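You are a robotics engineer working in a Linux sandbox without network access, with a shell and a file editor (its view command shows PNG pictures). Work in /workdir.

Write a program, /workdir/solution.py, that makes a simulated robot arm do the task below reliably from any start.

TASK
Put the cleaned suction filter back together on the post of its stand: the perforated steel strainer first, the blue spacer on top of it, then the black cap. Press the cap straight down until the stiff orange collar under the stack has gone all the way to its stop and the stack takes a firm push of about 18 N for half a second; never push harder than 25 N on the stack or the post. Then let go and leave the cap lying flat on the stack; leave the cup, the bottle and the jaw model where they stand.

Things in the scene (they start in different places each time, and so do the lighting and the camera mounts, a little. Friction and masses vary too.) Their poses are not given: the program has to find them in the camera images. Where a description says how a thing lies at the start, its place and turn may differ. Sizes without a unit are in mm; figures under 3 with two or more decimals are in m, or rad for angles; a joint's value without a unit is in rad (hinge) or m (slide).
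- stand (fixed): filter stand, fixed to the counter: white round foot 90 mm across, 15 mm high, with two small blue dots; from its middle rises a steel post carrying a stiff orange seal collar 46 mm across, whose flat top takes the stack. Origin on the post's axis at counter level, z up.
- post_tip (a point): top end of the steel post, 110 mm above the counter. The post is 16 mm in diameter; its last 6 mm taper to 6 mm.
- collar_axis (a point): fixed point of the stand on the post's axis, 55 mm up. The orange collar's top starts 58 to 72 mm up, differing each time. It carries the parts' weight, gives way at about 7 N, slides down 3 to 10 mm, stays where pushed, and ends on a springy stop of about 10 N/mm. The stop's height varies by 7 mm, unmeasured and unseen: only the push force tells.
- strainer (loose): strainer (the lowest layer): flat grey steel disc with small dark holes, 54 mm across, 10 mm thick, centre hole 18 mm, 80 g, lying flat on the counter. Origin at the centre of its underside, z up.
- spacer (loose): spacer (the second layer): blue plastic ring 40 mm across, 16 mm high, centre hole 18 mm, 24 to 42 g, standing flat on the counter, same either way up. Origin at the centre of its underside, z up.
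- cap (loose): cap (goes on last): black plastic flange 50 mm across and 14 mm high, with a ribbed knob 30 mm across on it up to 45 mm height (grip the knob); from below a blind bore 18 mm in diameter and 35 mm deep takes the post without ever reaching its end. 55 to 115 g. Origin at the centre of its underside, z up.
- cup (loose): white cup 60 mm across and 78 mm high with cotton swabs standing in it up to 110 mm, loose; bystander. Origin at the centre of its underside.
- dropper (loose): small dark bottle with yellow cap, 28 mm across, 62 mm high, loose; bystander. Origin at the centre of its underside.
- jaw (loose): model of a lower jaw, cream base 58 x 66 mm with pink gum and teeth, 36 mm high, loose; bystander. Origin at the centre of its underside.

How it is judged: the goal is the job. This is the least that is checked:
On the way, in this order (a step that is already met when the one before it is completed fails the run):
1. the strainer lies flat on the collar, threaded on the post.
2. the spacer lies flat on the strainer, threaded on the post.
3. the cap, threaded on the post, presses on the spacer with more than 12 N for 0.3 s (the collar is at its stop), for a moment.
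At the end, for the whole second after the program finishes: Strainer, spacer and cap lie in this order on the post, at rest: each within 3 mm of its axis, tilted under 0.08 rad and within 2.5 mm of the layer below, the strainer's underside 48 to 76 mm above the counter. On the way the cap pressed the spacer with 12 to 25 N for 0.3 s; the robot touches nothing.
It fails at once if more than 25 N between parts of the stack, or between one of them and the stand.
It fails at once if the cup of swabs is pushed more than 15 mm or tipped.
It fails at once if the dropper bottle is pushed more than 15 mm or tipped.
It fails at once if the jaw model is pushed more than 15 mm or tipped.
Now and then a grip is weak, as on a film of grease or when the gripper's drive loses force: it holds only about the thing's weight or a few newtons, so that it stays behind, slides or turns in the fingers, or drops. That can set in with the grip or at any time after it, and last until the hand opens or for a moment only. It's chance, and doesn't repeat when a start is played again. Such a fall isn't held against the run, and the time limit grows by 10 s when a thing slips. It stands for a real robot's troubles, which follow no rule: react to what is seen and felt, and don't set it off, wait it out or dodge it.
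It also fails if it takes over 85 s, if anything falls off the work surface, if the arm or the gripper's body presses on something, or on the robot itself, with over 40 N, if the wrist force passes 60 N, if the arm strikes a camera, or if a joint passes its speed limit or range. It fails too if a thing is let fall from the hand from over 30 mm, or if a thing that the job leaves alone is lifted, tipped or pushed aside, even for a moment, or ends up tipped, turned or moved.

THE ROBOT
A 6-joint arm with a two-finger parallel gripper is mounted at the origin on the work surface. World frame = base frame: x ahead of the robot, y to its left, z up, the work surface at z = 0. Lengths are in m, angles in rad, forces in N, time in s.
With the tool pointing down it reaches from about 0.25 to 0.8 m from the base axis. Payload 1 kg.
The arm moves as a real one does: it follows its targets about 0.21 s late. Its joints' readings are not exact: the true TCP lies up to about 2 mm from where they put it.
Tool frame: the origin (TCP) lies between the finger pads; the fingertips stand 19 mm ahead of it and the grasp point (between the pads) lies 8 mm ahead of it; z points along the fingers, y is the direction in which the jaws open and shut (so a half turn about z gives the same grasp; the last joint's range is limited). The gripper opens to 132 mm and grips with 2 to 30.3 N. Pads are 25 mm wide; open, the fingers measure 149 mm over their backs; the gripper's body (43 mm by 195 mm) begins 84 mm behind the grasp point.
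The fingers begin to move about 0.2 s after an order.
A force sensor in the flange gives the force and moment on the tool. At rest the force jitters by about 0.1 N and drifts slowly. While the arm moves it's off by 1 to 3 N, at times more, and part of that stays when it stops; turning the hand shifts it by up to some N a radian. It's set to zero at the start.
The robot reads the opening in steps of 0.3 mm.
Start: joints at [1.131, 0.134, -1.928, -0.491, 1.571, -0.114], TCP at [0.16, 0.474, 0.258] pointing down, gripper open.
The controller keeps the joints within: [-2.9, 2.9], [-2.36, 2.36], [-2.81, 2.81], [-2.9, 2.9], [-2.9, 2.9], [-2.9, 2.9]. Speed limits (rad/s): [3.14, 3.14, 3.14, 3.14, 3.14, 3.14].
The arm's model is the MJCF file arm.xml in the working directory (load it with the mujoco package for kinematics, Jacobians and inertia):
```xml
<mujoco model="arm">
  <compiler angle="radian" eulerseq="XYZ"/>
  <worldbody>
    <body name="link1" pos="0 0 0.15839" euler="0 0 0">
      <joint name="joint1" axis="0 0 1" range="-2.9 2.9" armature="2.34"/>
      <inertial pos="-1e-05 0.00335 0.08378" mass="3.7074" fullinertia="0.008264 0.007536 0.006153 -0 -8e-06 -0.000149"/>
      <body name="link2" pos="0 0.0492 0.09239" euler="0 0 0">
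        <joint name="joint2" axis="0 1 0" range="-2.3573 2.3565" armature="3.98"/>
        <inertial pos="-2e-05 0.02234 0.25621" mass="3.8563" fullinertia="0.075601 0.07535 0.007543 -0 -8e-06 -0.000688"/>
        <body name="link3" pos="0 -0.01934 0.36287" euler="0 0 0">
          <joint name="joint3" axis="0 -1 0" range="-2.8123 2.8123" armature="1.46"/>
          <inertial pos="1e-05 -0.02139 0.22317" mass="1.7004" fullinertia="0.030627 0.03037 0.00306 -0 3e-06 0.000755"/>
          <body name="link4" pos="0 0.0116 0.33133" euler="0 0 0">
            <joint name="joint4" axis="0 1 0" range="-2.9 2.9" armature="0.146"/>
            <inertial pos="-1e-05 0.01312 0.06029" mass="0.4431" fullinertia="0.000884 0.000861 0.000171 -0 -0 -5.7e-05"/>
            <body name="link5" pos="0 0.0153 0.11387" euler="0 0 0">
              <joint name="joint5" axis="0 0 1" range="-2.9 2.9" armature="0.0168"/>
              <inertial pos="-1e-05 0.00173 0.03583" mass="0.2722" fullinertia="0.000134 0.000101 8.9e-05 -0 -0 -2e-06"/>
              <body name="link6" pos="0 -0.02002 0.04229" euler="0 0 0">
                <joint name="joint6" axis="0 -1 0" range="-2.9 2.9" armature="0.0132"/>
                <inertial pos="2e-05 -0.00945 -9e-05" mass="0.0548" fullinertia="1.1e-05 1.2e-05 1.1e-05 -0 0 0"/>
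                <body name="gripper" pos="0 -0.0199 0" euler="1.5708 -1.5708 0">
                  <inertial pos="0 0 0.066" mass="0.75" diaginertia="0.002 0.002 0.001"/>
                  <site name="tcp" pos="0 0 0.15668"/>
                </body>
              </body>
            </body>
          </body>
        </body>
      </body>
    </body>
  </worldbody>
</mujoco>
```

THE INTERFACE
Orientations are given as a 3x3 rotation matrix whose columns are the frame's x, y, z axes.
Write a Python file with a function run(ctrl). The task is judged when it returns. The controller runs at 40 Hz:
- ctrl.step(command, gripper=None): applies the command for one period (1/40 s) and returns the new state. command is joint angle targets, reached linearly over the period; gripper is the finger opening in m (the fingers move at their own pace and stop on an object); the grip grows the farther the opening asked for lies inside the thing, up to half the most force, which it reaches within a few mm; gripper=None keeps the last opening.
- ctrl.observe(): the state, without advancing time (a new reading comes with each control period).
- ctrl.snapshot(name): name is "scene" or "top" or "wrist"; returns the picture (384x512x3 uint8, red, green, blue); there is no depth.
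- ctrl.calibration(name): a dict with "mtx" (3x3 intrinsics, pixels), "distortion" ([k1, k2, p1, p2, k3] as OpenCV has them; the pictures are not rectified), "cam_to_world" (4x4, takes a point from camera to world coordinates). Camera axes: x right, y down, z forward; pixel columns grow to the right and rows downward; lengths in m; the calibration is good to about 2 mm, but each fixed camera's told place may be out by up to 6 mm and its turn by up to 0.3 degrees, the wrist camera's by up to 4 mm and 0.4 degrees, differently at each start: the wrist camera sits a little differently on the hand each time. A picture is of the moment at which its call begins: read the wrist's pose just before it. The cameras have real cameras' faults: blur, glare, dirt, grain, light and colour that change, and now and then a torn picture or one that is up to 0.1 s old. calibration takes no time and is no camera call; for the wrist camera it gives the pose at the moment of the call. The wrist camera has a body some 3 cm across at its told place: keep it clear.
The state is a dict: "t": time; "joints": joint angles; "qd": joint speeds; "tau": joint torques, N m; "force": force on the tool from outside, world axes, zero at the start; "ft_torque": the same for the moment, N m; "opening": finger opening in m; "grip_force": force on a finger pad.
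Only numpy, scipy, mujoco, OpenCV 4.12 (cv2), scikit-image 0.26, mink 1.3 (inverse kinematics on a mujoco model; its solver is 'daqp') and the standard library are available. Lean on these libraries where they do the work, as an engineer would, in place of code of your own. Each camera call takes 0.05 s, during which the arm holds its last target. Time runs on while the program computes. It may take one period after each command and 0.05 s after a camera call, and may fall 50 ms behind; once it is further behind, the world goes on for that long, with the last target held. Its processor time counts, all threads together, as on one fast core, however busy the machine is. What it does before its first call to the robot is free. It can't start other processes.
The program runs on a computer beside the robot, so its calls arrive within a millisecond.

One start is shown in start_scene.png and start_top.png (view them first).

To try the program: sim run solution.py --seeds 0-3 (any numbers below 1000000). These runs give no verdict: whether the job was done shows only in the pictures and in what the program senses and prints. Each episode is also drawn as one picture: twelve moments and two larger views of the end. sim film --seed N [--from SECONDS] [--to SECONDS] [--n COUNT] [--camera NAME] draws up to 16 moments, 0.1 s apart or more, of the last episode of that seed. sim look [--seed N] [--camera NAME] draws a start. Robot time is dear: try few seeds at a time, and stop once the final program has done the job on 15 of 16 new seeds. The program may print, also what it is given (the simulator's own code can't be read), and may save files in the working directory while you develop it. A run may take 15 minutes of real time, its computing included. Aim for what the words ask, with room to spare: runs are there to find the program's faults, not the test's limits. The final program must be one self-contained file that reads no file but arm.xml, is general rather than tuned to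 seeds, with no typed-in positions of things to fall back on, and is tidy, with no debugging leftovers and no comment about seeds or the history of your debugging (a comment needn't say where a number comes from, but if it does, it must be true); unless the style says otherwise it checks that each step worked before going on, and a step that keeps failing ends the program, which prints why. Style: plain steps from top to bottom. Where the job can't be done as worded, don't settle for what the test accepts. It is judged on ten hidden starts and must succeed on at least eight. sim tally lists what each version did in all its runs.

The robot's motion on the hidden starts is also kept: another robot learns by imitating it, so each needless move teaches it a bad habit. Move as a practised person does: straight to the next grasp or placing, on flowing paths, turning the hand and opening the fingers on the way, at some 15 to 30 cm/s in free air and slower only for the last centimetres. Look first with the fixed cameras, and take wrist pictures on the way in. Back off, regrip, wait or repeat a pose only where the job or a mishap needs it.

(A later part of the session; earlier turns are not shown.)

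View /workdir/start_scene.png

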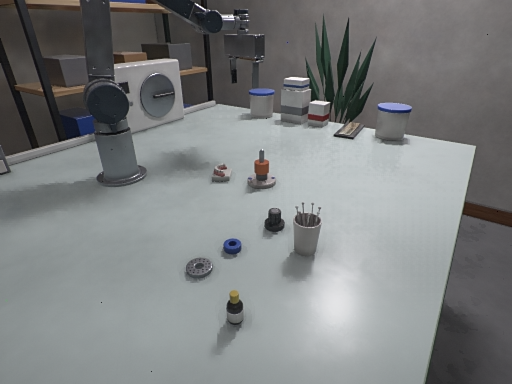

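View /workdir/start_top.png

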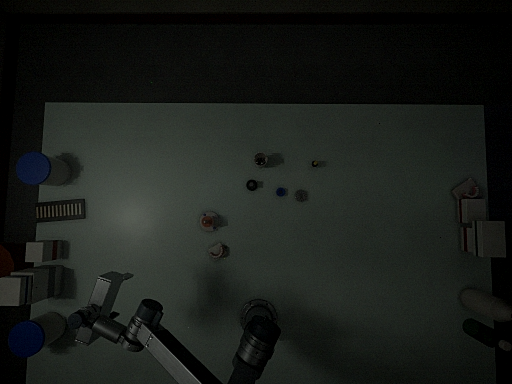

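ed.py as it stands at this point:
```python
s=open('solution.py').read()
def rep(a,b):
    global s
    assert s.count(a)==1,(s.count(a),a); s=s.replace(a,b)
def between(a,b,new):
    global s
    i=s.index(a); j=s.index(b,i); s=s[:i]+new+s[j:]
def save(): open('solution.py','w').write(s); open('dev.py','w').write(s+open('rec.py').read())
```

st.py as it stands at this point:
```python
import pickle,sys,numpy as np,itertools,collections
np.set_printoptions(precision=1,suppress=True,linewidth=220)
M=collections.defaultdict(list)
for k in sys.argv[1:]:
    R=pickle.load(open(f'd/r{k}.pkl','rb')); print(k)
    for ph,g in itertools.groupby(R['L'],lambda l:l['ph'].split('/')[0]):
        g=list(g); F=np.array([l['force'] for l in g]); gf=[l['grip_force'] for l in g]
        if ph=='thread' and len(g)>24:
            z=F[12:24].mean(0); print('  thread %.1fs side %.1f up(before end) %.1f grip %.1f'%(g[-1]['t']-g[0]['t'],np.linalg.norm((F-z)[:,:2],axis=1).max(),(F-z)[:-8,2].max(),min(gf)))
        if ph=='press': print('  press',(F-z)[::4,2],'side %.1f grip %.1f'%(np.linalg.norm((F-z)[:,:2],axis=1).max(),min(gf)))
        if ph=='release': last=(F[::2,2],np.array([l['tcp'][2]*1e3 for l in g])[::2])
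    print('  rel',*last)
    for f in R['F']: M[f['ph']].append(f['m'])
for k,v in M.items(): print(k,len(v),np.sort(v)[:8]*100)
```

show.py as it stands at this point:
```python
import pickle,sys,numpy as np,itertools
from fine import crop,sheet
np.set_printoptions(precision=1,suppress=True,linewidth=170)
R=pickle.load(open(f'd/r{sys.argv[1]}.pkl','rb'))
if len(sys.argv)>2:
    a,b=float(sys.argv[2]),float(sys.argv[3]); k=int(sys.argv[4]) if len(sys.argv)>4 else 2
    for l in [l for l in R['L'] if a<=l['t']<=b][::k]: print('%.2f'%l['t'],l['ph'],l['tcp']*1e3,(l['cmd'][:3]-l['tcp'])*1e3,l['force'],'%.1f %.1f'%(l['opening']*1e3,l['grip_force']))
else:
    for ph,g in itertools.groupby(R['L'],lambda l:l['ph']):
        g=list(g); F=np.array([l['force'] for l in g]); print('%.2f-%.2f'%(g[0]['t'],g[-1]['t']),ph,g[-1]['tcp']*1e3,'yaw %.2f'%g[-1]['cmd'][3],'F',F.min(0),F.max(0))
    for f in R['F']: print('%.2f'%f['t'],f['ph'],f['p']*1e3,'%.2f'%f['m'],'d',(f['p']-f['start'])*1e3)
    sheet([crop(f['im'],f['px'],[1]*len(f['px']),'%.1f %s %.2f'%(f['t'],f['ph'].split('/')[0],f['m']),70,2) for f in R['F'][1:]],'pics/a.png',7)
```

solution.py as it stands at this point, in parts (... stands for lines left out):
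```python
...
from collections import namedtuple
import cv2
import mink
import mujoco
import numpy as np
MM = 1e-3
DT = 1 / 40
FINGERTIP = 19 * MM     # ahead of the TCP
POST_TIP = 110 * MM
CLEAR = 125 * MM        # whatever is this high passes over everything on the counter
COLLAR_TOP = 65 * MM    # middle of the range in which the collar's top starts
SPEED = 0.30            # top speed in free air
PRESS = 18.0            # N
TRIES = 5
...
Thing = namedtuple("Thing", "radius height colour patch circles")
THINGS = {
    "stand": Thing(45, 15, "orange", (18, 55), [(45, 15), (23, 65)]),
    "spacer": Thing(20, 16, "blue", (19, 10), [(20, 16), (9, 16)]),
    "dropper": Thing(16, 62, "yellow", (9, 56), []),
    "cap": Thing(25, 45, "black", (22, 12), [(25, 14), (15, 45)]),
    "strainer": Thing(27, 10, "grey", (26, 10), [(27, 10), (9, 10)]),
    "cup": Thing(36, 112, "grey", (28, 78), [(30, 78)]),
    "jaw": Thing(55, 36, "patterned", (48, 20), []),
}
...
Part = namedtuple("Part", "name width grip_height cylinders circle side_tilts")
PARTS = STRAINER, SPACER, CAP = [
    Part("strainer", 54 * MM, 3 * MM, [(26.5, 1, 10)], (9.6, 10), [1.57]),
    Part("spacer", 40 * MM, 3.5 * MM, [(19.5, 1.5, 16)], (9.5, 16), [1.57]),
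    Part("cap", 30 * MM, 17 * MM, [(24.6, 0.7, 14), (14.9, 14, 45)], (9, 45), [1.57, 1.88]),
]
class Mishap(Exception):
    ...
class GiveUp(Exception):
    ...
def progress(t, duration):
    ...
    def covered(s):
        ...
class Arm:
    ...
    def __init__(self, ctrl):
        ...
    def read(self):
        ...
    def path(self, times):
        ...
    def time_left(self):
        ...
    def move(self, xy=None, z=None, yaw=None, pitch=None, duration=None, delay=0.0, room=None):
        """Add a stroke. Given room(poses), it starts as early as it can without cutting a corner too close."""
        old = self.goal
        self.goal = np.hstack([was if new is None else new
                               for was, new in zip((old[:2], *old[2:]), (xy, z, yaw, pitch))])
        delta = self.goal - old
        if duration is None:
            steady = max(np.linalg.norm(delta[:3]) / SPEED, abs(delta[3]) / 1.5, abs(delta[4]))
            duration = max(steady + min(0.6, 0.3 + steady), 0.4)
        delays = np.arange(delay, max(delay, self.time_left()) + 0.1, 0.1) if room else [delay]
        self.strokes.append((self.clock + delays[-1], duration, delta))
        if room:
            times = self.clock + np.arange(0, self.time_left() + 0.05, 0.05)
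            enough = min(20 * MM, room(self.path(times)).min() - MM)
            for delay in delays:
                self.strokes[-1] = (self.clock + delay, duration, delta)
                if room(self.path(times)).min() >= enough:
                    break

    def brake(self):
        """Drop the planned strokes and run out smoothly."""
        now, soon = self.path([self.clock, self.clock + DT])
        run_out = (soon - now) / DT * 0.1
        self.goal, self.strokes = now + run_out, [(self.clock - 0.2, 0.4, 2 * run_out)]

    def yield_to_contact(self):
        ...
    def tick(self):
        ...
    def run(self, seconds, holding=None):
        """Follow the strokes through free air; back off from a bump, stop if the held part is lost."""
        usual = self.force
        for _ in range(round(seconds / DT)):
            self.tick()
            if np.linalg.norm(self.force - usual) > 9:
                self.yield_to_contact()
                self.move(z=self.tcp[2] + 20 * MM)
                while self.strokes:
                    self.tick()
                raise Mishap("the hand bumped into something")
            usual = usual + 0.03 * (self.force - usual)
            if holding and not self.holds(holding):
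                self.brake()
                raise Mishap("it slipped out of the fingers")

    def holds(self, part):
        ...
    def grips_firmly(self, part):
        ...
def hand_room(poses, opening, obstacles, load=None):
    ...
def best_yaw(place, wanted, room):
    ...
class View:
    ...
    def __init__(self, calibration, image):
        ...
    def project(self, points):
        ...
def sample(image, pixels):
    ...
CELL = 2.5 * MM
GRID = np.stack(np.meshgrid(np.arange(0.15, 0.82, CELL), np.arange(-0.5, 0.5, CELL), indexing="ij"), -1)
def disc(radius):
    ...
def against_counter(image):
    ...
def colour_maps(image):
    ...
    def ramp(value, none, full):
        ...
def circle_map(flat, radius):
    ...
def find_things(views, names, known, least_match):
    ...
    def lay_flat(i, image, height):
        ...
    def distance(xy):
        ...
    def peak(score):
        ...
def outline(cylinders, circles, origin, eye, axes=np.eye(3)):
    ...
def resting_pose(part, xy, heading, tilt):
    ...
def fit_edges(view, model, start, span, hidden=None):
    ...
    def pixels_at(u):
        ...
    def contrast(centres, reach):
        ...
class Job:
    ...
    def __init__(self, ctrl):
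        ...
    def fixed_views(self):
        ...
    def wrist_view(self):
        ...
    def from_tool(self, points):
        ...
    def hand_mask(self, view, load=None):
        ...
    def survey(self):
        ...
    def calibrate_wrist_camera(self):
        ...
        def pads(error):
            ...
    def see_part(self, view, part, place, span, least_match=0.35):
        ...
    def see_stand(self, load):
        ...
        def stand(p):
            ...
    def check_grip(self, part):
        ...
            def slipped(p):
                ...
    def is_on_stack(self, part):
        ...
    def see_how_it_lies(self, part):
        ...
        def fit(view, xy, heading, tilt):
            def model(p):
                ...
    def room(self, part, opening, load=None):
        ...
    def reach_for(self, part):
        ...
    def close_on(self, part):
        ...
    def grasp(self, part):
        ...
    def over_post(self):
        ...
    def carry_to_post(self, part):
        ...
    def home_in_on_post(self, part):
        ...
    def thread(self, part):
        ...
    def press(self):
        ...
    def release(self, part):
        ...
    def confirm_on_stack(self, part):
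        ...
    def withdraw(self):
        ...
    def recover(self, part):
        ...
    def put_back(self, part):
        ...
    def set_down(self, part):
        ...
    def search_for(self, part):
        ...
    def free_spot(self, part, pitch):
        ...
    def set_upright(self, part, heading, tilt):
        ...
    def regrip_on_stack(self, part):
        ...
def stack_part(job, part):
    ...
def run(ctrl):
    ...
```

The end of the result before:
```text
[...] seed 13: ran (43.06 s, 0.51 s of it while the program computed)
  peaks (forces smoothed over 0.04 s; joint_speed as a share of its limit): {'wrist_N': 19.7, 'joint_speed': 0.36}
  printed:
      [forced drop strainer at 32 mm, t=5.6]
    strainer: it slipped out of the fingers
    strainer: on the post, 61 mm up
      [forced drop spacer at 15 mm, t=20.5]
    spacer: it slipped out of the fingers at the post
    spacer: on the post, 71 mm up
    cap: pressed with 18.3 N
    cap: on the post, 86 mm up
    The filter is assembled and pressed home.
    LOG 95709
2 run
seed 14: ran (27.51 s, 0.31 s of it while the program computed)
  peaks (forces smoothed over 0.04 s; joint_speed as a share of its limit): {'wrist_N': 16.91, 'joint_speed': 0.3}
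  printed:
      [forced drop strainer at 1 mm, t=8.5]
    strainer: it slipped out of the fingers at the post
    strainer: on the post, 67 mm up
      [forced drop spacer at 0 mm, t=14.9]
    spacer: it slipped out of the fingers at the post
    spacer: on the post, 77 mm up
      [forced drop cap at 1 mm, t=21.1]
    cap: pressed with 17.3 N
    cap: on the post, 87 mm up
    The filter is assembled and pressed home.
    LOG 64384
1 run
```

```bash
cd /workdir; awk 'length>120{print FILENAME": "FNR}' solution.py; wc -l solution.py; sed -n '/^class Job/,$p' solution.py
```

```text
883 solution.py
class Job:
    """The steps of the job, and what has been learnt about the scene so far."""

    def __init__(self, ctrl):
        self.ctrl = ctrl
        self.arm = Arm(ctrl)
        self.mount_error = np.zeros(3)  # of the wrist camera, in the tool frame
        self.places = {}                # xy of the things that stand on the counter
        self.stack_top = COLLAR_TOP     # height on which the next part will lie
        self.post_yaw = None            # the hand comes to the post with the same turn every time
        self.held = None                # centre of the held part's underside, in the tool frame
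        self.no_load = None             # force reading with the held part hanging free

    # Looking

    def fixed_views(self):
        return [View(self.ctrl.calibration(name), self.ctrl.snapshot(name)) for name in ("scene", "top")]

    def wrist_view(self):
        self.arm.read()
        view = View(self.ctrl.calibration("wrist"), self.ctrl.snapshot("wrist"))
        view.eye = view.eye + self.arm.pose[:3, :3] @ self.mount_error
        return view

    def from_tool(self, points):
        return self.arm.tcp + points @ self.arm.pose[:3, :3].T

    def hand_mask(self, view, load=None):
        """The pixels that the fingers, the gripper's body and a held part cover."""
        half = self.arm.state["opening"] / MM / 2
        finger = np.array([(x, y, z) for x in (-14, 14) for y in (half - 1, half + 10) for z in (19, -70)]) * MM
        bodies = [self.from_tool(finger), self.from_tool(finger * [1, -1, 1])]
        if load:
            padded = [(r + 2, bottom, top) for r, bottom, top in load.cylinders]
            bodies.append(outline(padded, [], self.from_tool(self.held), view.eye)[0])
        mask = np.zeros(view.image.shape[:2], np.uint8)
        mask[345:] = 255
        for body in bodies:
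            cv2.fillConvexPoly(mask, cv2.convexHull(view.project(body).astype(np.int32)), 255)
        return mask

    def survey(self):
        """Find everything with the fixed cameras."""
        for _ in range(TRIES):
            self.places = find_things(self.fixed_views(), THINGS, [], least_match=0.14)
            if len(self.places) == len(THINGS):
                return
        raise GiveUp(f"the fixed cameras don't show: {', '.join(THINGS.keys() - self.places.keys())}")

    def calibrate_wrist_camera(self):
        """Find how the camera sits on the hand from the tip and back edges of the open pads."""
        half = self.arm.state["opening"] / MM / 2
        edges = [((-12.5, y, 12.5), (-12.5, y, -29.5)) for y in (-half, half)]
        edges += [((-11, y, 14.5), (10, y, 14.5)) for y in (-half, half)]
        points = np.vstack([np.linspace(a, b, 20) for a, b in edges]) * MM
        tangents = np.repeat([np.subtract(b, a) for a, b in edges], 20, axis=0) / 20

        def pads(error):
            return self.from_tool(points - error), tangents @ self.arm.pose[:3, :3].T, np.ones(len(points), bool)

        for _ in range(TRIES):
            error, match = fit_edges(self.wrist_view(), pads, np.zeros(3), np.full(3, 6 * MM))
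            if match > 0.75:
                self.mount_error = error
                return
        raise GiveUp("the wrist camera doesn't show the fingers")

    def see_part(self, view, part, place, span, least_match=0.35):
        """Where an upright part lies near a place (x, y, z), or None if the wrist camera doesn't show it there."""
        place, match = fit_edges(view, lambda p: outline(part.cylinders, [part.circle], p, view.eye),
                                 place, np.array(span) * MM, self.hand_mask(view))
        return place if match > least_match else None

    def see_stand(self, load):
        """The post's axis and the bare collar's top as (x, y, z), or None."""
        view = self.wrist_view()

        def stand(p):
            top = p[2] / MM
            return outline([(44, 0, 15), (22.7, top - 32, top)], [], np.r_[p[:2], 0], view.eye)

        place, match = fit_edges(view, stand, np.r_[self.places["stand"], COLLAR_TOP],
                                 np.array([16, 16, 7]) * MM, self.hand_mask(view, load))
        return place if match > 0.35 else None

    def check_grip(self, part):
        """Follow a part that has slid down in the fingers; one that has turned in them is a mishap."""
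        pivot = np.array([0, 0, part.grip_height + 4 * MM])
        half = THINGS[part.name].height * MM / 2
        for _ in range(3):
            view = self.wrist_view()

            def slipped(p):
                turn = mink.SO3.from_y_radians(p[1]).as_matrix()
                origin = self.from_tool(self.held + [0, 0, p[0]] - pivot + turn @ pivot)
                axes = self.arm.pose[:3, :3] @ turn @ np.diag([1, -1, -1])
                return outline(part.cylinders, [part.circle], origin, view.eye, axes)

            (slide, tilt), match = fit_edges(view, slipped, [FINGERTIP + half - self.held[2], 0], [half, 0.2],
                                             self.hand_mask(view))
            if match > 0.35 and abs(tilt) < 0.1:
                if abs(slide) > MM:
                    self.held[2] += slide
                return
            self.arm.run(0.05, part)
        self.arm.brake()
        raise Mishap("it turned in the fingers")

    def is_on_stack(self, part):
        """Whether the top layer around the post has the part's outline and colour."""
        expected = np.r_[self.places["stand"], self.stack_top]
        for _ in range(3):
            view = self.wrist_view()
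            seen = self.see_part(view, part, expected, (3, 3, 7))
            face = view.project(outline([(14, 10, 14)], [], expected, view.eye)[0])
            rgb = sample(view.image, face[None])[0] / np.median(view.image[:200:4, ::4], (0, 1))
            blueness = np.median((rgb[:, 2] - rgb[:, 0]) / (rgb.mean(1) + 0.15))
            right_colour = blueness > 0.15 if part is SPACER else abs(blueness) < 0.2
            if right_colour and seen is not None and np.linalg.norm((seen - expected)[:2]) < 4 * MM:
                if abs(seen[2] - expected[2]) > 2 * MM:     # a grip that slides falsifies the felt height
                    self.stack_top = seen[2]
                return True
            self.arm.run(0.1)
        return False

    def see_how_it_lies(self, part):
        """Heading and tilt of a fallen part: upright, on its side or leaning on the stand's foot. None if unclear."""
        def fit(view, xy, heading, tilt):
            def model(p):
                origin, axes = resting_pose(part, p[:2], p[2], tilt)
                return outline(part.cylinders, [part.circle], origin, view.eye, axes)

            pose, match = fit_edges(view, model, [*xy, heading], [18 * MM, 18 * MM, 0.2], self.hand_mask(view))
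            return match, pose, tilt

        view, xy = self.wrist_view(), self.places[part.name]
        dx, dy = xy - self.places["stand"]
        fits = [fit(view, xy, 0.0, 0.0)]
        if np.hypot(dx, dy) < 80 * MM:
            fits += [fit(view, xy, np.arctan2(dy, dx), tilt) for tilt in (0.3, 0.45, 0.6, 0.75)]
        if max(match for match, _, _ in fits) < 0.55:
            fits += [fit(view, xy, k * np.pi / 8, tilt) for k in range(16) for tilt in part.side_tilts]
        _, first, tilt = max(fits, key=lambda f: f[0])
        match, pose, _ = fit(self.wrist_view(), first[:2], first[2], tilt)
        if match < 0.4 or np.linalg.norm((pose - first)[:2]) > 5 * MM:     # it may still be rolling
            return None
        self.places[part.name] = pose[:2]
        return pose[2], tilt

    # Moving

    def room(self, part, opening, load=None):
        """The function that gives the hand's gap to everything but the part it's after."""
        things = [(*xy, THINGS[name].radius * MM, THINGS[name].height * MM)
                  for name, xy in self.places.items() if name != part.name]
        things += [(*self.places["stand"], 27 * MM, self.stack_top), (*self.places["stand"], 8 * MM, POST_TIP)]
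        return lambda poses: hand_room(poses, opening, things, load)

    def reach_for(self, part):
        """Swing over and down to the part, correcting the aim by wrist pictures on the way."""
        arm, z = self.arm, FINGERTIP + part.grip_height
        if np.linalg.norm(arm.goal[:3] - np.r_[self.places[part.name], z]) < 2.5 * MM:
            return
        opening = part.width + 24 * MM
        room = self.room(part, opening)
        wanted = arm.goal[3] if self.post_yaw is None else self.post_yaw
        yaw, gap = best_yaw(np.r_[self.places[part.name], z], wanted, room)
        if gap < 3 * MM:
            raise GiveUp(f"there is no room for the fingers around the {part.name}")
        arm.move(self.places[part.name], min(arm.goal[2], CLEAR + FINGERTIP), yaw, room=self.room(part, arm.opening))
        arm.run(arm.time_left() - 0.6)
        arm.opening = opening
        arm.move(z=z, duration=1.3, room=room)
        arm.run(arm.time_left() - 0.8)

        previous = None
        for _ in range(3):
            seen = self.see_part(self.wrist_view(), part, np.r_[self.places[part.name], 0], (18, 18, 1), 0.3)
            if seen is not None:
                self.places[part.name] = seen[:2]
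                arm.move(seen[:2], duration=0.4)
                if previous is not None and np.linalg.norm((seen - previous)[:2]) < 2 * MM:
                    break
                previous = seen
            arm.run(0.2 if seen is not None else 0.05)
        if previous is None:
            arm.brake()
            raise Mishap("the wrist camera doesn't show it where it should lie")
        arm.run(arm.time_left())

    def close_on(self, part):
        arm = self.arm
        arm.opening = part.width - 10 * MM
        for _ in range(round(0.8 / DT)):
            arm.tick()
            if arm.grips_firmly(part):
                return
        raise Mishap("the grip is weak" if arm.holds(part) else "the fingers didn't close on it")

    def grasp(self, part):
        """Close the fingers, and see where the part sits between them while it still lies on the counter."""
        arm = self.arm
        self.close_on(part)
        for _ in range(3):
            arm.run(0.1)
            seen = self.see_part(self.wrist_view(), part, np.r_[arm.tcp[:2], 0], (6, 6, 0.3))
            if seen is not None:
                break
        else:
            raise Mishap("it sits askew in the fingers")
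        self.held = (np.r_[seen[:2], 0] - arm.tcp) @ arm.pose[:3, :3]
        arm.tick()
        if not arm.grips_firmly(part):
            raise Mishap("the grip is weak")

    def over_post(self):
        """The hand's xy that puts the held part on the post's axis."""
        cos, sin = np.cos(self.post_yaw), np.sin(self.post_yaw)
        return self.places["stand"] - np.array([[cos, sin], [sin, -cos]]) @ self.held[:2]

    def carry_to_post(self, part):
        """Lift the part in an arc to just over the post's tip, with an eye on the grip."""
        arm = self.arm
        if self.post_yaw is None:
            place = np.r_[self.places["stand"], self.stack_top + FINGERTIP - 15 * MM]
            others = [(*self.places[n], THINGS[n].radius * MM, THINGS[n].height * MM) for n in ("cup", "dropper")]
            self.post_yaw, _ = best_yaw(place, arm.goal[3], lambda p: hand_room(p, part.width + 20 * MM, others))
        arm.move(z=CLEAR + self.held[2])
        arm.move(self.over_post(), yaw=self.post_yaw, delay=0.25, room=self.room(part, part.width, part))
        arm.run(arm.time_left() - 0.55, part)
        self.check_grip(part)
        if arm.goal[2] < CLEAR + self.held[2]:
            arm.move(z=CLEAR + self.held[2])
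        if part is STRAINER:
            self.home_in_on_post(part)
        else:
            arm.run(arm.time_left() - 0.05, part)
        self.check_grip(part)

    def home_in_on_post(self, part):
        """Refine the post's place and the collar's height until two wrist pictures agree."""
        arm, previous = self.arm, None
        arm.run(arm.time_left() - 0.25, part)
        for _ in range(2 * TRIES):
            seen = self.see_stand(part)
            if seen is not None:
                self.places["stand"], self.stack_top = seen[:2], seen[2]
                arm.move(self.over_post(), duration=0.35)
                if previous is not None and np.linalg.norm((seen - previous)[:2]) < 1.5 * MM:
                    return
                previous = seen
            arm.run(0.25, part)
        raise Mishap("the wrist camera doesn't show the stand")

    def thread(self, part):
        """Lower the part over the post, giving way to side forces, until it lies on the stack."""
        arm = self.arm
        doubt = (5 if part is STRAINER else 3) * MM     # in the stack's height
        self.no_load, speed, touching = arm.force, 0.0, 0
        for _ in range(round(7 / DT)):
            force = arm.force - self.no_load
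            height, aim = arm.tcp[2] - self.held[2], arm.goal[2] - self.held[2]
            if height > POST_TIP + 3 * MM and np.linalg.norm(force) < 3.5:
                self.no_load, force = self.no_load + 0.2 * force, np.zeros(3)
            touching = touching + 1 if force[2] > 2.5 else 0
            landed = height < min(self.stack_top + doubt + 3 * MM, POST_TIP - 7 * MM)

            if not arm.holds(part):
                arm.yield_to_contact()
                raise Mishap("it slipped out of the fingers at the post")
            if landed and touching >= 3:
                self.stack_top = height
                return
            if height < self.stack_top - doubt - 3 * MM:
                return      # the fingers are sliding down past a part that has landed
            if touching * DT > 1.2 or np.linalg.norm(force) > 16:
                break

            if touching == 1:
                arm.goal[2] = max(arm.goal[2], arm.tcp[2] - 0.5 * MM)
            if touching == 6:
                self.check_grip(part)   # an early touch may mean that it hangs lower than it did
            if touching:
                speed = 0.7 * MM * ((3.5 if landed else 7) - force[2])
            else:
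                over_tip = 22 * MM + 4 * max(aim - POST_TIP - 4 * MM, 0)
                over_stack = 10 * MM + 5 * max(aim - self.stack_top - doubt, 0)
                speed = min(speed + 0.3 * DT, over_stack, over_tip if aim > POST_TIP - 8 * MM else 70 * MM)
            side = np.linalg.norm(force[:2])
            if side > 1.5:
                arm.goal[:2] += force[:2] / side * min(side - 1.5, 5) * MM * DT
            arm.goal[2] -= speed * DT
            arm.tick()
        arm.yield_to_contact()
        raise Mishap("it jammed on the post")

    def press(self):
        """Push the collar down to its stop, hold the firm push there, and ease off."""
        arm, firm = self.arm, []
        centre = arm.goal[:2].copy()
        for _ in range(round(10 / DT)):
            side, push = (arm.force - self.no_load)[:2], arm.force[2] - self.no_load[2]
            firm = firm + [arm.tcp[2]] if abs(push - PRESS) < 1.5 else []
            if len(firm) * DT >= 0.6 and np.ptp(firm[-round(0.5 / DT):]) < 0.4 * MM:
                break
            arm.goal[:2] += 0.07 * (centre + 0.3 * MM * side - arm.goal[:2])    # yields like a damped spring
            arm.goal[2] -= min((0.6 if push < PRESS else 1.2) * (PRESS - push), 8) * MM * DT
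            arm.tick()
        else:
            arm.yield_to_contact()
            raise Mishap("the stack didn't take a steady push")
        # If the knob slid in the fingers, the fingertips have come down onto the flange.
        self.stack_top = arm.tcp[2] - min(self.held[2], FINGERTIP + CAP.grip_height)
        print(f"cap: pressed with {push:.1f} N")
        arm.move(centre, duration=0.3)
        for _ in range(round(1 / DT)):
            if arm.force[2] - self.no_load[2] < PRESS / 2:
                break
            arm.goal[2] += 10 * MM * DT
            arm.tick()

    def release(self, part):
        """Open the fingers clear of the part."""
        arm = self.arm
        if arm.opening < part.width:
            arm.opening = max(part.width, arm.state["opening"]) + 20 * MM
        for _ in range(round(1.5 / DT)):
            arm.tick()
            if arm.state["opening"] > arm.opening - 10 * MM:
                return
        raise GiveUp("the fingers don't open")

    def confirm_on_stack(self, part):
        if not self.is_on_stack(part):
            raise Mishap("it isn't seen on the stack")
        print(f"{part.name}: on the post, {self.stack_top / MM:.0f} mm up")
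        del self.places[part.name]
        self.stack_top += THINGS[part.name].height * MM

    def withdraw(self):
        """Start the hand upward, clear of the post and the stack."""
        self.arm.move(z=max(CLEAR, self.stack_top + 15 * MM) + FINGERTIP)

    # Mending a mishap

    def recover(self, part):
        """Empty the hand and get the part ready for a new grasp. Returns True if it lies on the stack after all."""
        arm = self.arm
        if arm.holds(part) and arm.opening < part.width and arm.goal[2] > FINGERTIP + part.grip_height + MM:
            self.put_back(part)
        self.release(part)
        if np.linalg.norm(arm.goal[:2] - self.places["stand"]) < 25 * MM and self.is_on_stack(part):
            return True
        if np.linalg.norm(arm.goal[:2] - self.places[part.name]) < 60 * MM and arm.goal[4] == 0:
            seen = self.see_part(self.wrist_view(), part, np.r_[self.places[part.name], 0], (8, 8, 1), 0.5)
            if seen is not None:
                self.places[part.name] = seen[:2]
                return False
        for _ in range(TRIES):
            self.search_for(part)
            lie = self.see_how_it_lies(part)
            if lie is not None:
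                heading, tilt = lie
                if tilt == 0:
                    return False
                self.set_upright(part, heading, tilt)
        raise GiveUp(f"the {part.name} has fallen and can't be set upright")

    def put_back(self, part):
        """Take a badly held part back to where it came from."""
        arm, xy = self.arm, self.places[part.name]
        yaw, _ = best_yaw(np.r_[xy, FINGERTIP], arm.goal[3], self.room(part, part.width + 24 * MM))
        arm.move(z=CLEAR + FINGERTIP + THINGS[part.name].height * MM, pitch=0, duration=1.2)
        arm.move(xy, yaw=yaw, delay=1.0)
        self.set_down(part)

    def set_down(self, part):
        """Finish the strokes under way and lower the held part until it touches the counter."""
        arm = self.arm
        arm.move(z=FINGERTIP + (THINGS[part.name].height + 10) * MM, delay=arm.time_left() - 0.1)
        while arm.strokes and arm.holds(part):
            arm.tick()
        arm.brake()
        arm.run(0.2)
        free = arm.force[2]
        while arm.holds(part) and arm.goal[2] > FINGERTIP + 3 * MM:
            if arm.force[2] - free > 3.5:
                arm.yield_to_contact()
                return
            arm.goal[2] -= 25 * MM * DT
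            arm.tick()

    def search_for(self, part):
        """Find a lost part with all three cameras and bring the hand over it."""
        arm = self.arm
        others = [xy for name, xy in self.places.items() if name != part.name]
        for height in (0.17, 0.25, 0.32):
            arm.move(z=height)
            arm.move(pitch=0, delay=0.3 if arm.goal[4] else 0)
            arm.run(arm.time_left() + 0.2)
            wrist = self.wrist_view()
            wrist.image[self.hand_mask(wrist) > 0] = np.median(wrist.image[::4, ::4], (0, 1))
            found = find_things(self.fixed_views() + [wrist], [part.name], others, least_match=0.28)
            if found:
                self.places.update(found)
                place = np.r_[found[part.name], FINGERTIP + part.grip_height]
                yaw, _ = best_yaw(place, arm.goal[3], self.room(part, part.width + 24 * MM))
                arm.move(place[:2], 0.16, yaw)
                arm.run(arm.time_left() + 0.3)
                return
        raise GiveUp(f"the {part.name} is nowhere to be seen")

    def free_spot(self, part, pitch):
        """The nearest xy, with its yaw, where the hand can lean over sideways without coming near anything."""
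        things = [(xy, THINGS[name].radius * MM) for name, xy in self.places.items() if name != part.name]
        spots = [xy for xy in GRID[::12, ::12].reshape(-1, 2) if 0.42 < np.linalg.norm(xy) < 0.62]
        for xy in sorted(spots, key=lambda xy: np.linalg.norm(xy - self.arm.goal[:2])):
            bearing = np.arctan2(xy[1], xy[0])
            for side in (1, -1) if self.arm.goal[3] > bearing else (-1, 1):
                # Square to the arm's plane, from which the wrist's offset and the leaning hand set the TCP off.
                offset = (57 + side * 177 * np.sin(pitch)) * MM
                yaw = bearing - np.arcsin(offset / np.linalg.norm(xy)) + side * np.pi / 2
                back = -np.sin(pitch) * np.array([np.cos(yaw), np.sin(yaw)])
                wrist = xy + 0.18 * back
                swept = [(xy, 0.12), (xy + 0.11 * back, 0.13), (wrist, 0.09), (0.7 * wrist, 0.09)]
                if all(np.linalg.norm(centre - at) > size + r for centre, size in swept for at, r in things):
                    return xy, yaw
        raise GiveUp(f"there is no free spot on which to set the {part.name} upright")

    def set_upright(self, part, heading, tilt):
        """Grip a tipped part across its axis, take it to a free spot, and lean the hand until it will settle flat."""
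        arm = self.arm
        origin, axes = resting_pose(part, self.places[part.name], heading, tilt)
        x, y, z = origin + axes[:, 2] * (np.mean(part.cylinders[-1][1:]) + 2) * MM
        z = max(z - 8 * MM, 3 * MM) + FINGERTIP
        bearing = np.arctan2(y, x) - np.arcsin(57 * MM / np.hypot(x, y))
        yaw = bearing + np.clip((heading - bearing + np.pi) % (2 * np.pi) - np.pi, -2.8, 2.8)
        arm.opening = part.width + 20 * MM
        if self.room(part, arm.opening)(np.array([[x, y, z, yaw]]))[0] < 0:
            raise GiveUp(f"there is no room for the fingers around the fallen {part.name}")
        arm.move((x, y), yaw=yaw)
        arm.move(z=z, duration=1.4, delay=arm.time_left() - 0.2)
        arm.run(arm.time_left())
        self.close_on(part)

        pitch = min(tilt, 1.22)
        xy, yaw = self.free_spot(part, pitch)
        arm.move(z=CLEAR + FINGERTIP + 20 * MM)
        arm.move(xy, yaw=yaw, delay=arm.time_left() - 0.2)
        arm.move(z=0.1, pitch=pitch, delay=arm.time_left() - 0.2)
        self.set_down(part)
        self.release(part)

    def regrip_on_stack(self, part):
        """Take hold of a part that has dropped into place."""
        arm = self.arm
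        arm.move(self.places["stand"], self.stack_top + FINGERTIP + part.grip_height, duration=0.8)
        arm.run(arm.time_left() + 0.3)
        self.no_load = arm.force
        self.close_on(part)


def stack_part(job, part):
    """Bring one part onto the stack, trying again after a mishap."""
    for attempt in range(TRIES):
        try:
            dropped_into_place = attempt > 0 and job.recover(part)
            if not dropped_into_place:
                job.reach_for(part)
                job.grasp(part)
                job.carry_to_post(part)
                job.thread(part)
            if part is CAP:
                if dropped_into_place:
                    job.regrip_on_stack(part)
                job.press()
            job.release(part)
            job.confirm_on_stack(part)
            return
        except Mishap as mishap:
            print(f"{part.name}: {mishap}")
    raise GiveUp(f"the {part.name} isn't in place after {TRIES} tries")


def run(ctrl):
    cv2.setNumThreads(1)
    job = Job(ctrl)
    try:
        job.survey()
        job.calibrate_wrist_camera()
        for part in PARTS:
            stack_part(job, part)
            job.withdraw()
        job.arm.run(job.arm.time_left() + 0.2)
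        print("The filter is assembled and pressed home.")
    except (GiveUp, Mishap) as reason:
        print(f"Stopped: {reason}")
```

```bash
cd /workdir; cat > e9.py <<'E'
from ed import *
between("        delays = np.arange(delay","    def brake(",'''        latest = max(delay, self.time_left())
        self.strokes.append((self.clock + delay, duration, delta))
        while room and delay < latest and not self.keeps_clear(room):
            delay += 0.1
            self.strokes[-1] = (self.clock + delay, duration, delta)

    def keeps_clear(self, room):
        """Whether the planned path keeps its distance; only near its two ends may it be as tight as they are."""
        poses = self.path(self.clock + np.arange(0, self.time_left() + 0.05, 0.05))
        gaps = room(poses)
        near_ends = [gaps[i] + 0.3 * np.linalg.norm(poses[:, :2] - poses[i, :2], axis=1) for i in (0, -1)]
        return np.all(gaps >= np.minimum(np.min(near_ends, 0) - MM, 12 * MM))

''')
rep("if gap < 3 * MM:","if gap < 0:")
rep("    def close_on(self, part):\n",'    def close_on(self, part):\n        """Close the fingers until they grip the part firmly."""\n')
rep("    def confirm_on_stack(self, part):\n",'    def confirm_on_stack(self, part):\n        """Check the released part, and count it as the stack\'s new top layer."""\n')
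save()
E
python e9.py; cat > v2.py <<'E'

_t1=Arm.tick; _S={'n':0}
def _t2(self):
    j=_J[0]; o=self.opening
    if j.no_load is not None and self.force[2]-j.no_load[2]>16 and not _S['n']: _S['n']=1; print('  [grip loosened at full press]')
    if _S['n']: self.opening=max(o,.0305)
    _t1(self); self.opening=o
Arm.tick=_t2
E
cat dev.py v2.py > devd.py; sim run devd.py --seeds 15 | grep -v drawn
(cat dev.py; sed "s/if p and np.linalg.norm.*<_D\['at'\]:/if p and self.tcp[2]-_J[0].held[2]<.1245 and np.linalg.norm(self.tcp[:2]-_J[0].places['stand'])<.005:/; s/clock+.25/clock+.35/" drop.py; echo "LO,HI=0,.001; WHICH=('cap',)") > deve.py; sim run deve.py --seeds 13 | grep -v drawn; python st.py $(ls -t d/r*.pkl | head -2 | sed 's/d\/r//;s/.pkl//')
```

```text
seed 15: ran (33.9 s, 0.42 s of it while the program computed)
  peaks (forces smoothed over 0.04 s; joint_speed as a share of its limit): {'wrist_N': 18.12, 'joint_speed': 0.3}
  printed:
    strainer: on the post, 66 mm up
    spacer: on the post, 78 mm up
    cap: it slipped out of the fingers
      [grip loosened at full press]
    cap: pressed with 17.8 N
    cap: on the post, 86 mm up
    Stopped: the hand bumped into something
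    LOG 27023
1 run
seed 13: ran (31.97 s, 0.32 s of it while the program computed)
  peaks (forces smoothed over 0.04 s; joint_speed as a share of its limit): {'wrist_N': 19.06, 'joint_speed': 0.28}
  printed:
    strainer: on the post, 63 mm up
    spacer: on the post, 72 mm up
      [forced drop cap at 1 mm, t=22.8]
    cap: it turned in the fingers
    cap: pressed with 18.2 N
    cap: on the post, 85 mm up
    The filter is assembled and pressed home.
    LOG 95709
1 run
95709
  thread 2.7s side 1.4 up(before end) 0.9 grip 15.1
  thread 2.1s side 2.1 up(before end) 0.8 grip 15.1
  thread 1.2s side 2.3 up(before end) 5.4 grip 0.0
  press [ 0.9  1.   2.7  5.5  5.4  5.2  7.8 12.  14.1 15.6 15.6 16.  16.  16.  16.  16.4 16.2 17.  18.4 18.4 18.1 18.6 18.6 18.5 18.2 18.2 18.2 17.  16.4 15.5 12.   8.7] side 7.5 grip 15.1
  rel [8.3 7.2 6.8 6.3 1.2 0.3] [121.5 121.6 121.7 121.7 121.4 120.8]
27023
  thread 2.2s side 1.4 up(before end) 0.7 grip 15.1
  thread 2.0s side 1.4 up(before end) 0.7 grip 15.1
  thread 2.2s side 1.4 up(before end) 1.9 grip 11.6
  press [ 5.7  5.5  5.6  5.5  5.7  5.5  5.5  5.6  4.8  5.3  4.9  7.6  9.9 11.6 12.8 13.9 14.4 15.  15.6 16.1 16.4 15.3 15.4 16.3 17.1 17.3 17.5 18.1 17.8 17.7 18.  18.  17.9 18.7 19.1 18.1 14.4 10.3] side 8.3 grip 6.6
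  rel [9.  8.3 7.3 6.7 8.6 9.2] [117.5 117.5 117.6 117.7 117.5 117.4]
calibrate_wrist_camera 2 [99.3 99.4]
reach_for/see_part 15 [61.9 62.7 64.4 67.1 70.9 71.9 72.6 72.8]
grasp/see_part 7 [71.4 72.6 73.2 73.4 75.6 76.  81.5]
carry_to_post/check_grip 12 [56.  62.8 63.7 68.2 68.3 70.1 70.6 70.8]
carry_to_post/home_in_on_post/see_stand 4 [64.5 69.6 72.7 75.3]
confirm_on_stack/is_on_stack/see_part 6 [60.3 61.3 61.5 62.6 67.8 69.8]
thread/check_grip 3 [40.4 40.7 43.8]
recover/is_on_stack/see_part 1 [71.8]
recover/see_how_it_lies 2 [76.3 77.1]
```

```bash
cd /workdir; cat > e10.py <<'E'
from ed import *
rep("            if np.linalg.norm(self.force - usual) > 9:\n","            change = self.force - usual\n            if change[2] > 9 or np.linalg.norm(change[:2]) > 12:\n")
save()
E
python e10.py; sim run solution.py --seeds 100-107
```

```text
seed 100: ran (30.47 s, 0.39 s of it while the program computed)
  peaks (forces smoothed over 0.04 s; joint_speed as a share of its limit): {'wrist_N': 17.31, 'joint_speed': 0.3}
  printed:
    strainer: on the post, 65 mm up
    spacer: on the post, 75 mm up
    cap: pressed with 17.0 N
    cap: on the post, 85 mm up
    The filter is assembled and pressed home.
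seed 101: ran (29.31 s, 0.38 s of it while the program computed)
  peaks (forces smoothed over 0.04 s; joint_speed as a share of its limit): {'wrist_N': 17.63, 'joint_speed': 0.31}
  printed:
    strainer: on the post, 64 mm up
    spacer: on the post, 74 mm up
    cap: pressed with 17.9 N
    cap: on the post, 88 mm up
    The filter is assembled and pressed home.
seed 102: ran (29.98 s, 0.38 s of it while the program computed)
  peaks (forces smoothed over 0.04 s; joint_speed as a share of its limit): {'wrist_N': 18.56, 'joint_speed': 0.26}
  printed:
    strainer: on the post, 64 mm up
    spacer: on the post, 74 mm up
    cap: pressed with 17.3 N
    cap: on the post, 88 mm up
    The filter is assembled and pressed home.
seed 103: ran (31.91 s, 0.38 s of it while the program computed)
  peaks (forces smoothed over 0.04 s; joint_speed as a share of its limit): {'wrist_N': 19.25, 'joint_speed': 0.28}
  printed:
    strainer: on the post, 62 mm up
    spacer: on the post, 71 mm up
    cap: pressed with 17.7 N
    cap: on the post, 83 mm up
    The filter is assembled and pressed home.
seed 104: ran (30.6 s, 0.33 s of it while the program computed)
  peaks (forces smoothed over 0.04 s; joint_speed as a share of its limit): {'wrist_N': 18.76, 'joint_speed': 0.28}
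  printed:
    strainer: on the post, 65 mm up
    spacer: on the post, 75 mm up
    cap: pressed with 18.6 N
    cap: on the post, 87 mm up
    The filter is assembled and pressed home.
seed 105: ran (29.1 s, 0.33 s of it while the program computed)
  peaks (forces smoothed over 0.04 s; joint_speed as a share of its limit): {'wrist_N': 18.65, 'joint_speed': 0.27}
  printed:
    strainer: on the post, 66 mm up
    spacer: on the post, 76 mm up
    cap: pressed with 17.6 N
    cap: on the post, 88 mm up
    The filter is assembled and pressed home.
seed 106: ran (29.62 s, 0.34 s of it while the program computed)
  peaks (forces smoothed over 0.04 s; joint_speed as a share of its limit): {'wrist_N': 16.63, 'joint_speed': 0.33}
  printed:
    strainer: on the post, 65 mm up
    spacer: on the post, 75 mm up
    cap: pressed with 17.2 N
    cap: on the post, 84 mm up
    The filter is assembled and pressed home.
seed 107: ran (31.94 s, 0.32 s of it while the program computed)
  peaks (forces smoothed over 0.04 s; joint_speed as a share of its limit): {'wrist_N': 18.81, 'joint_speed': 0.27}
  printed:
    strainer: on the post, 66 mm up
    spacer: on the post, 76 mm up
    cap: pressed with 17.5 N
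    cap: on the post, 85 mm up
    The filter is assembled and pressed home.
seed 100 drawn, picture: /workdir/pics/film_57_100.png
seed 101 drawn, picture: /workdir/pics/film_57_101.png
seed 102 drawn, picture: /workdir/pics/film_57_102.png
seed 103 drawn, picture: /workdir/pics/film_57_103.png
seed 104 drawn, picture: /workdir/pics/film_57_104.png
seed 105 drawn, picture: /workdir/pics/film_57_105.png
seed 106 drawn, picture: /workdir/pics/film_57_106.png
seed 107 drawn, picture: /workdir/pics/film_57_107.png
8 run
```

```bash
cd /workdir; sim run solution.py --seeds 108-115 | grep -v drawn; sim tally; python - <<'E'
import cv2,glob,numpy as np
ims=[]
for s in range(100,116):
    im=cv2.imread(glob.glob(f'pics/film_*_{s}.png')[0])
    a=cv2.resize(im[500:660,970:1150],(270,240)); b=cv2.resize(im[790:1030,185:415],(230,240)); o=np.hstack([a,b]); cv2.putText(o,str(s),(4,18),0,.6,(0,255,255),2); ims.append(o)
cv2.imwrite('pics/a.png',np.vstack([np.hstack(ims[i:i+4]) for i in range(0,16,4)]))
E
```

View /workdir/pics/a.png

```text
seed 108: ran (31.35 s, 0.38 s of it while the program computed)
  peaks (forces smoothed over 0.04 s; joint_speed as a share of its limit): {'wrist_N': 16.85, 'joint_speed': 0.26}
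  printed:
    strainer: on the post, 67 mm up
    spacer: on the post, 75 mm up
    cap: pressed with 16.9 N
    cap: on the post, 85 mm up
    The filter is assembled and pressed home.
seed 109: ran (31.86 s, 0.38 s of it while the program computed)
  peaks (forces smoothed over 0.04 s; joint_speed as a share of its limit): {'wrist_N': 18.28, 'joint_speed': 0.3}
  printed:
    strainer: on the post, 62 mm up
    spacer: on the post, 72 mm up
    cap: pressed with 17.6 N
    cap: on the post, 84 mm up
    The filter is assembled and pressed home.
seed 110: ran (29.85 s, 0.38 s of it while the program computed)
  peaks (forces smoothed over 0.04 s; joint_speed as a share of its limit): {'wrist_N': 17.48, 'joint_speed': 0.24}
  printed:
    strainer: on the post, 64 mm up
    spacer: on the post, 74 mm up
    cap: pressed with 18.0 N
    cap: on the post, 82 mm up
    The filter is assembled and pressed home.
seed 111: ran (30.55 s, 0.38 s of it while the program computed)
  peaks (forces smoothed over 0.04 s; joint_speed as a share of its limit): {'wrist_N': 18.88, 'joint_speed': 0.28}
  printed:
    strainer: on the post, 68 mm up
    spacer: on the post, 78 mm up
    cap: pressed with 18.0 N
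    cap: on the post, 85 mm up
    The filter is assembled and pressed home.
seed 112: ran (30.95 s, 0.35 s of it while the program computed)
  peaks (forces smoothed over 0.04 s; joint_speed as a share of its limit): {'wrist_N': 18.6, 'joint_speed': 0.29}
  printed:
    strainer: on the post, 69 mm up
    spacer: on the post, 79 mm up
    cap: pressed with 18.3 N
    cap: on the post, 88 mm up
    The filter is assembled and pressed home.
seed 113: ran (31.07 s, 0.32 s of it while the program computed)
  peaks (forces smoothed over 0.04 s; joint_speed as a share of its limit): {'wrist_N': 19.82, 'joint_speed': 0.26}
  printed:
    strainer: on the post, 68 mm up
    spacer: on the post, 77 mm up
    cap: pressed with 18.3 N
    cap: on the post, 85 mm up
    The filter is assembled and pressed home.
seed 114: ran (30.76 s, 0.36 s of it while the program computed)
  peaks (forces smoothed over 0.04 s; joint_speed as a share of its limit): {'wrist_N': 19.35, 'joint_speed': 0.28}
  printed:
    strainer: on the post, 61 mm up
    spacer: on the post, 71 mm up
    cap: pressed with 17.8 N
    cap: on the post, 83 mm up
    The filter is assembled and pressed home.
seed 115: ran (32.2 s, 0.38 s of it while the program computed)
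  peaks (forces smoothed over 0.04 s; joint_speed as a share of its limit): {'wrist_N': 20.82, 'joint_speed': 0.27}
  printed:
    strainer: on the post, 69 mm up
    spacer: on the post, 77 mm up
    cap: pressed with 18.5 N
    cap: on the post, 86 mm up
    The filter is assembled and pressed home.
8 run
version 1, probe.py: 24 runs, on seeds 0-7,20-35; peak wrist force 0 N, highest fall 0 mm, largest shift of a thing to be left alone 0 mm
version 2, probe2.py: 2 runs, on seeds 1-2; peak wrist force 12 N, highest fall 0 mm, largest shift of a thing to be left alone 0 mm
version 3, dev.py: 2 runs, on seeds 1-2; peak wrist force 19 N, highest fall 0 mm, largest shift of a thing to be left alone 0 mm
version 4, dev.py: 6 runs, on seeds 2-7; peak wrist force 19 N, highest fall 0 mm, largest shift of a thing to be left alone 0 mm
version 5, devd.py: 4 runs, on seeds 8-11; peak wrist force 27 N, highest fall 105 mm, largest shift of a thing to be left alone 0 mm
version 6, devd.py: 3 runs, on seeds 8-10; peak wrist force 21 N, highest fall 105 mm, largest shift of a thing to be left alone 0 mm
version 7, dev.py: 3 runs, on seeds 8-10; peak wrist force 21 N, highest fall 0 mm, largest shift of a thing to be left alone 0 mm
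version 8, devd.py: 2 runs, on seeds 12-13; peak wrist force 20 N, highest fall 54 mm, largest shift of a thing to be left alone 0 mm
version 9, deve.py: 1 runs, on seeds 14; peak wrist force 17 N, highest fall 23 mm, largest shift of a thing to be left alone 0 mm
version 10, devd.py: 1 runs, on seeds 15; peak wrist force 18 N, highest fall 17 mm, largest shift of a thing to be left alone 0 mm
version 11, deve.py: 1 runs, on seeds 13; peak wrist force 19 N, highest fall 9 mm, largest shift of a thing to be left alone 0 mm
version 12, solution.py as it stands: 16 runs, on seeds 100-115; peak wrist force 21 N, highest fall 0 mm, largest shift of a thing to be left alone 0 mm
```

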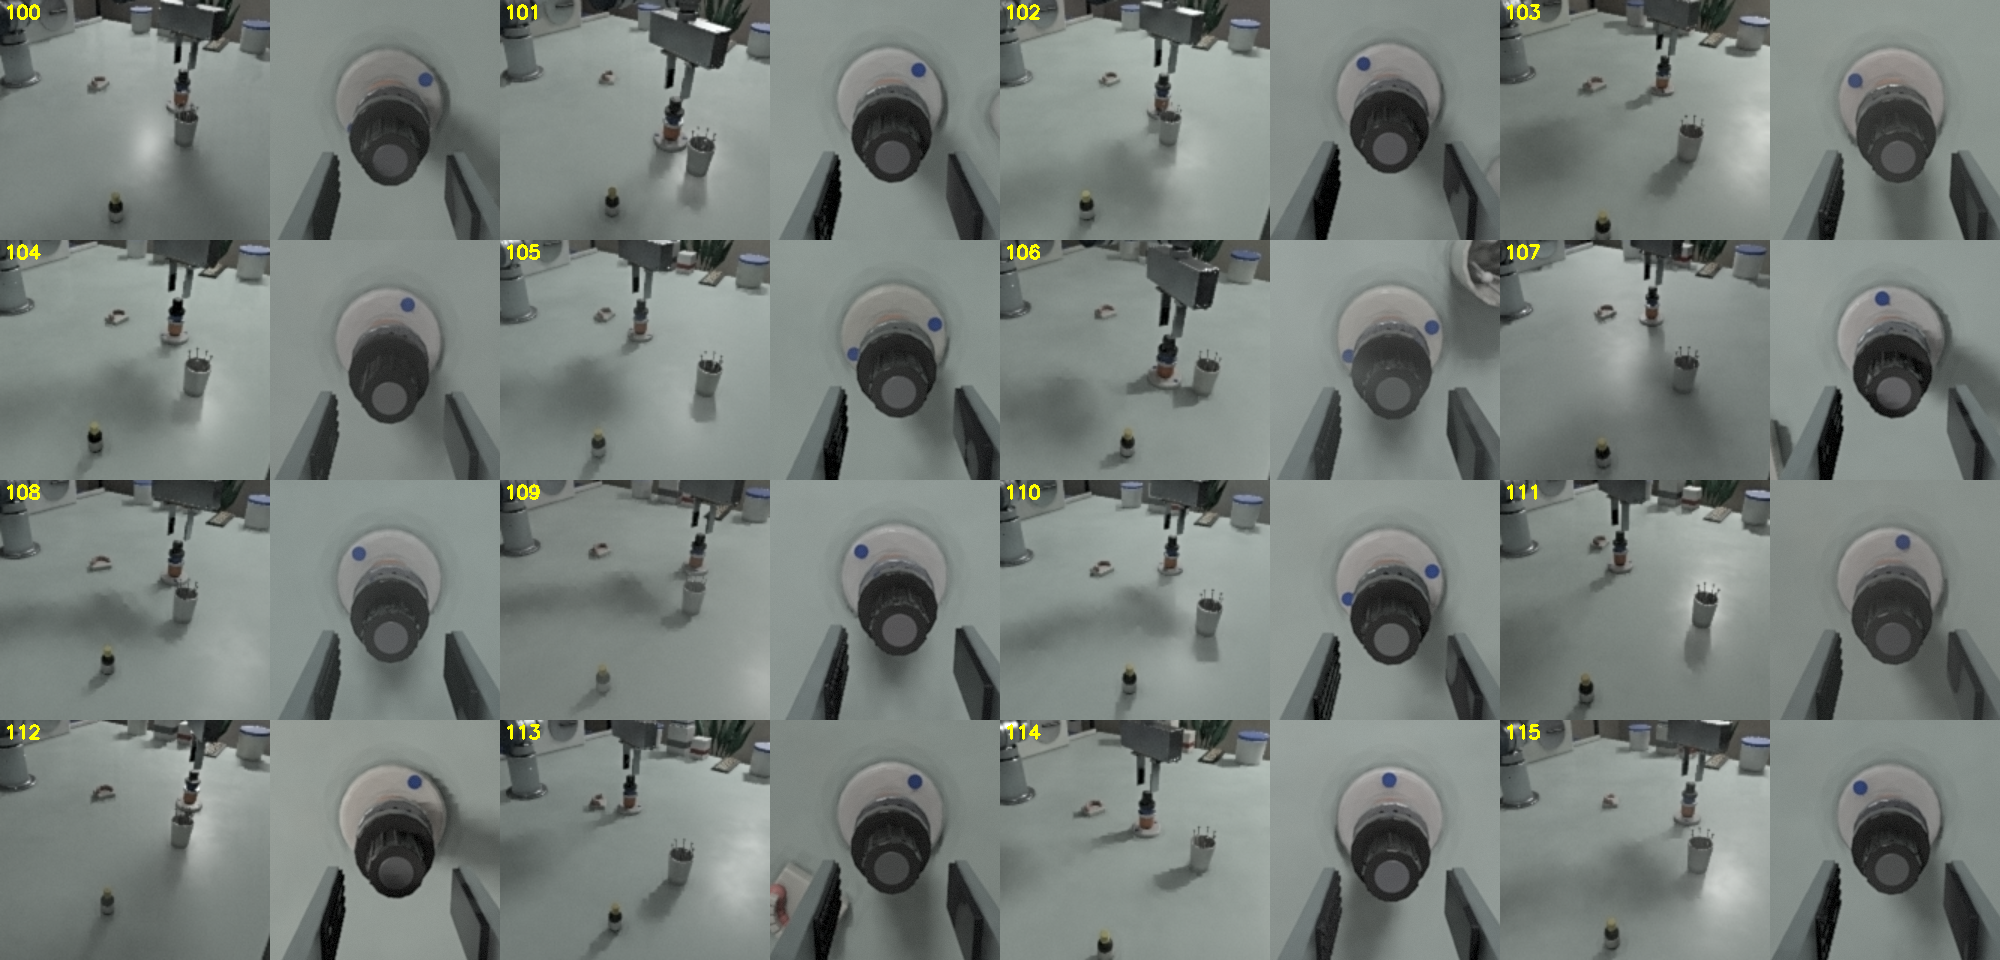

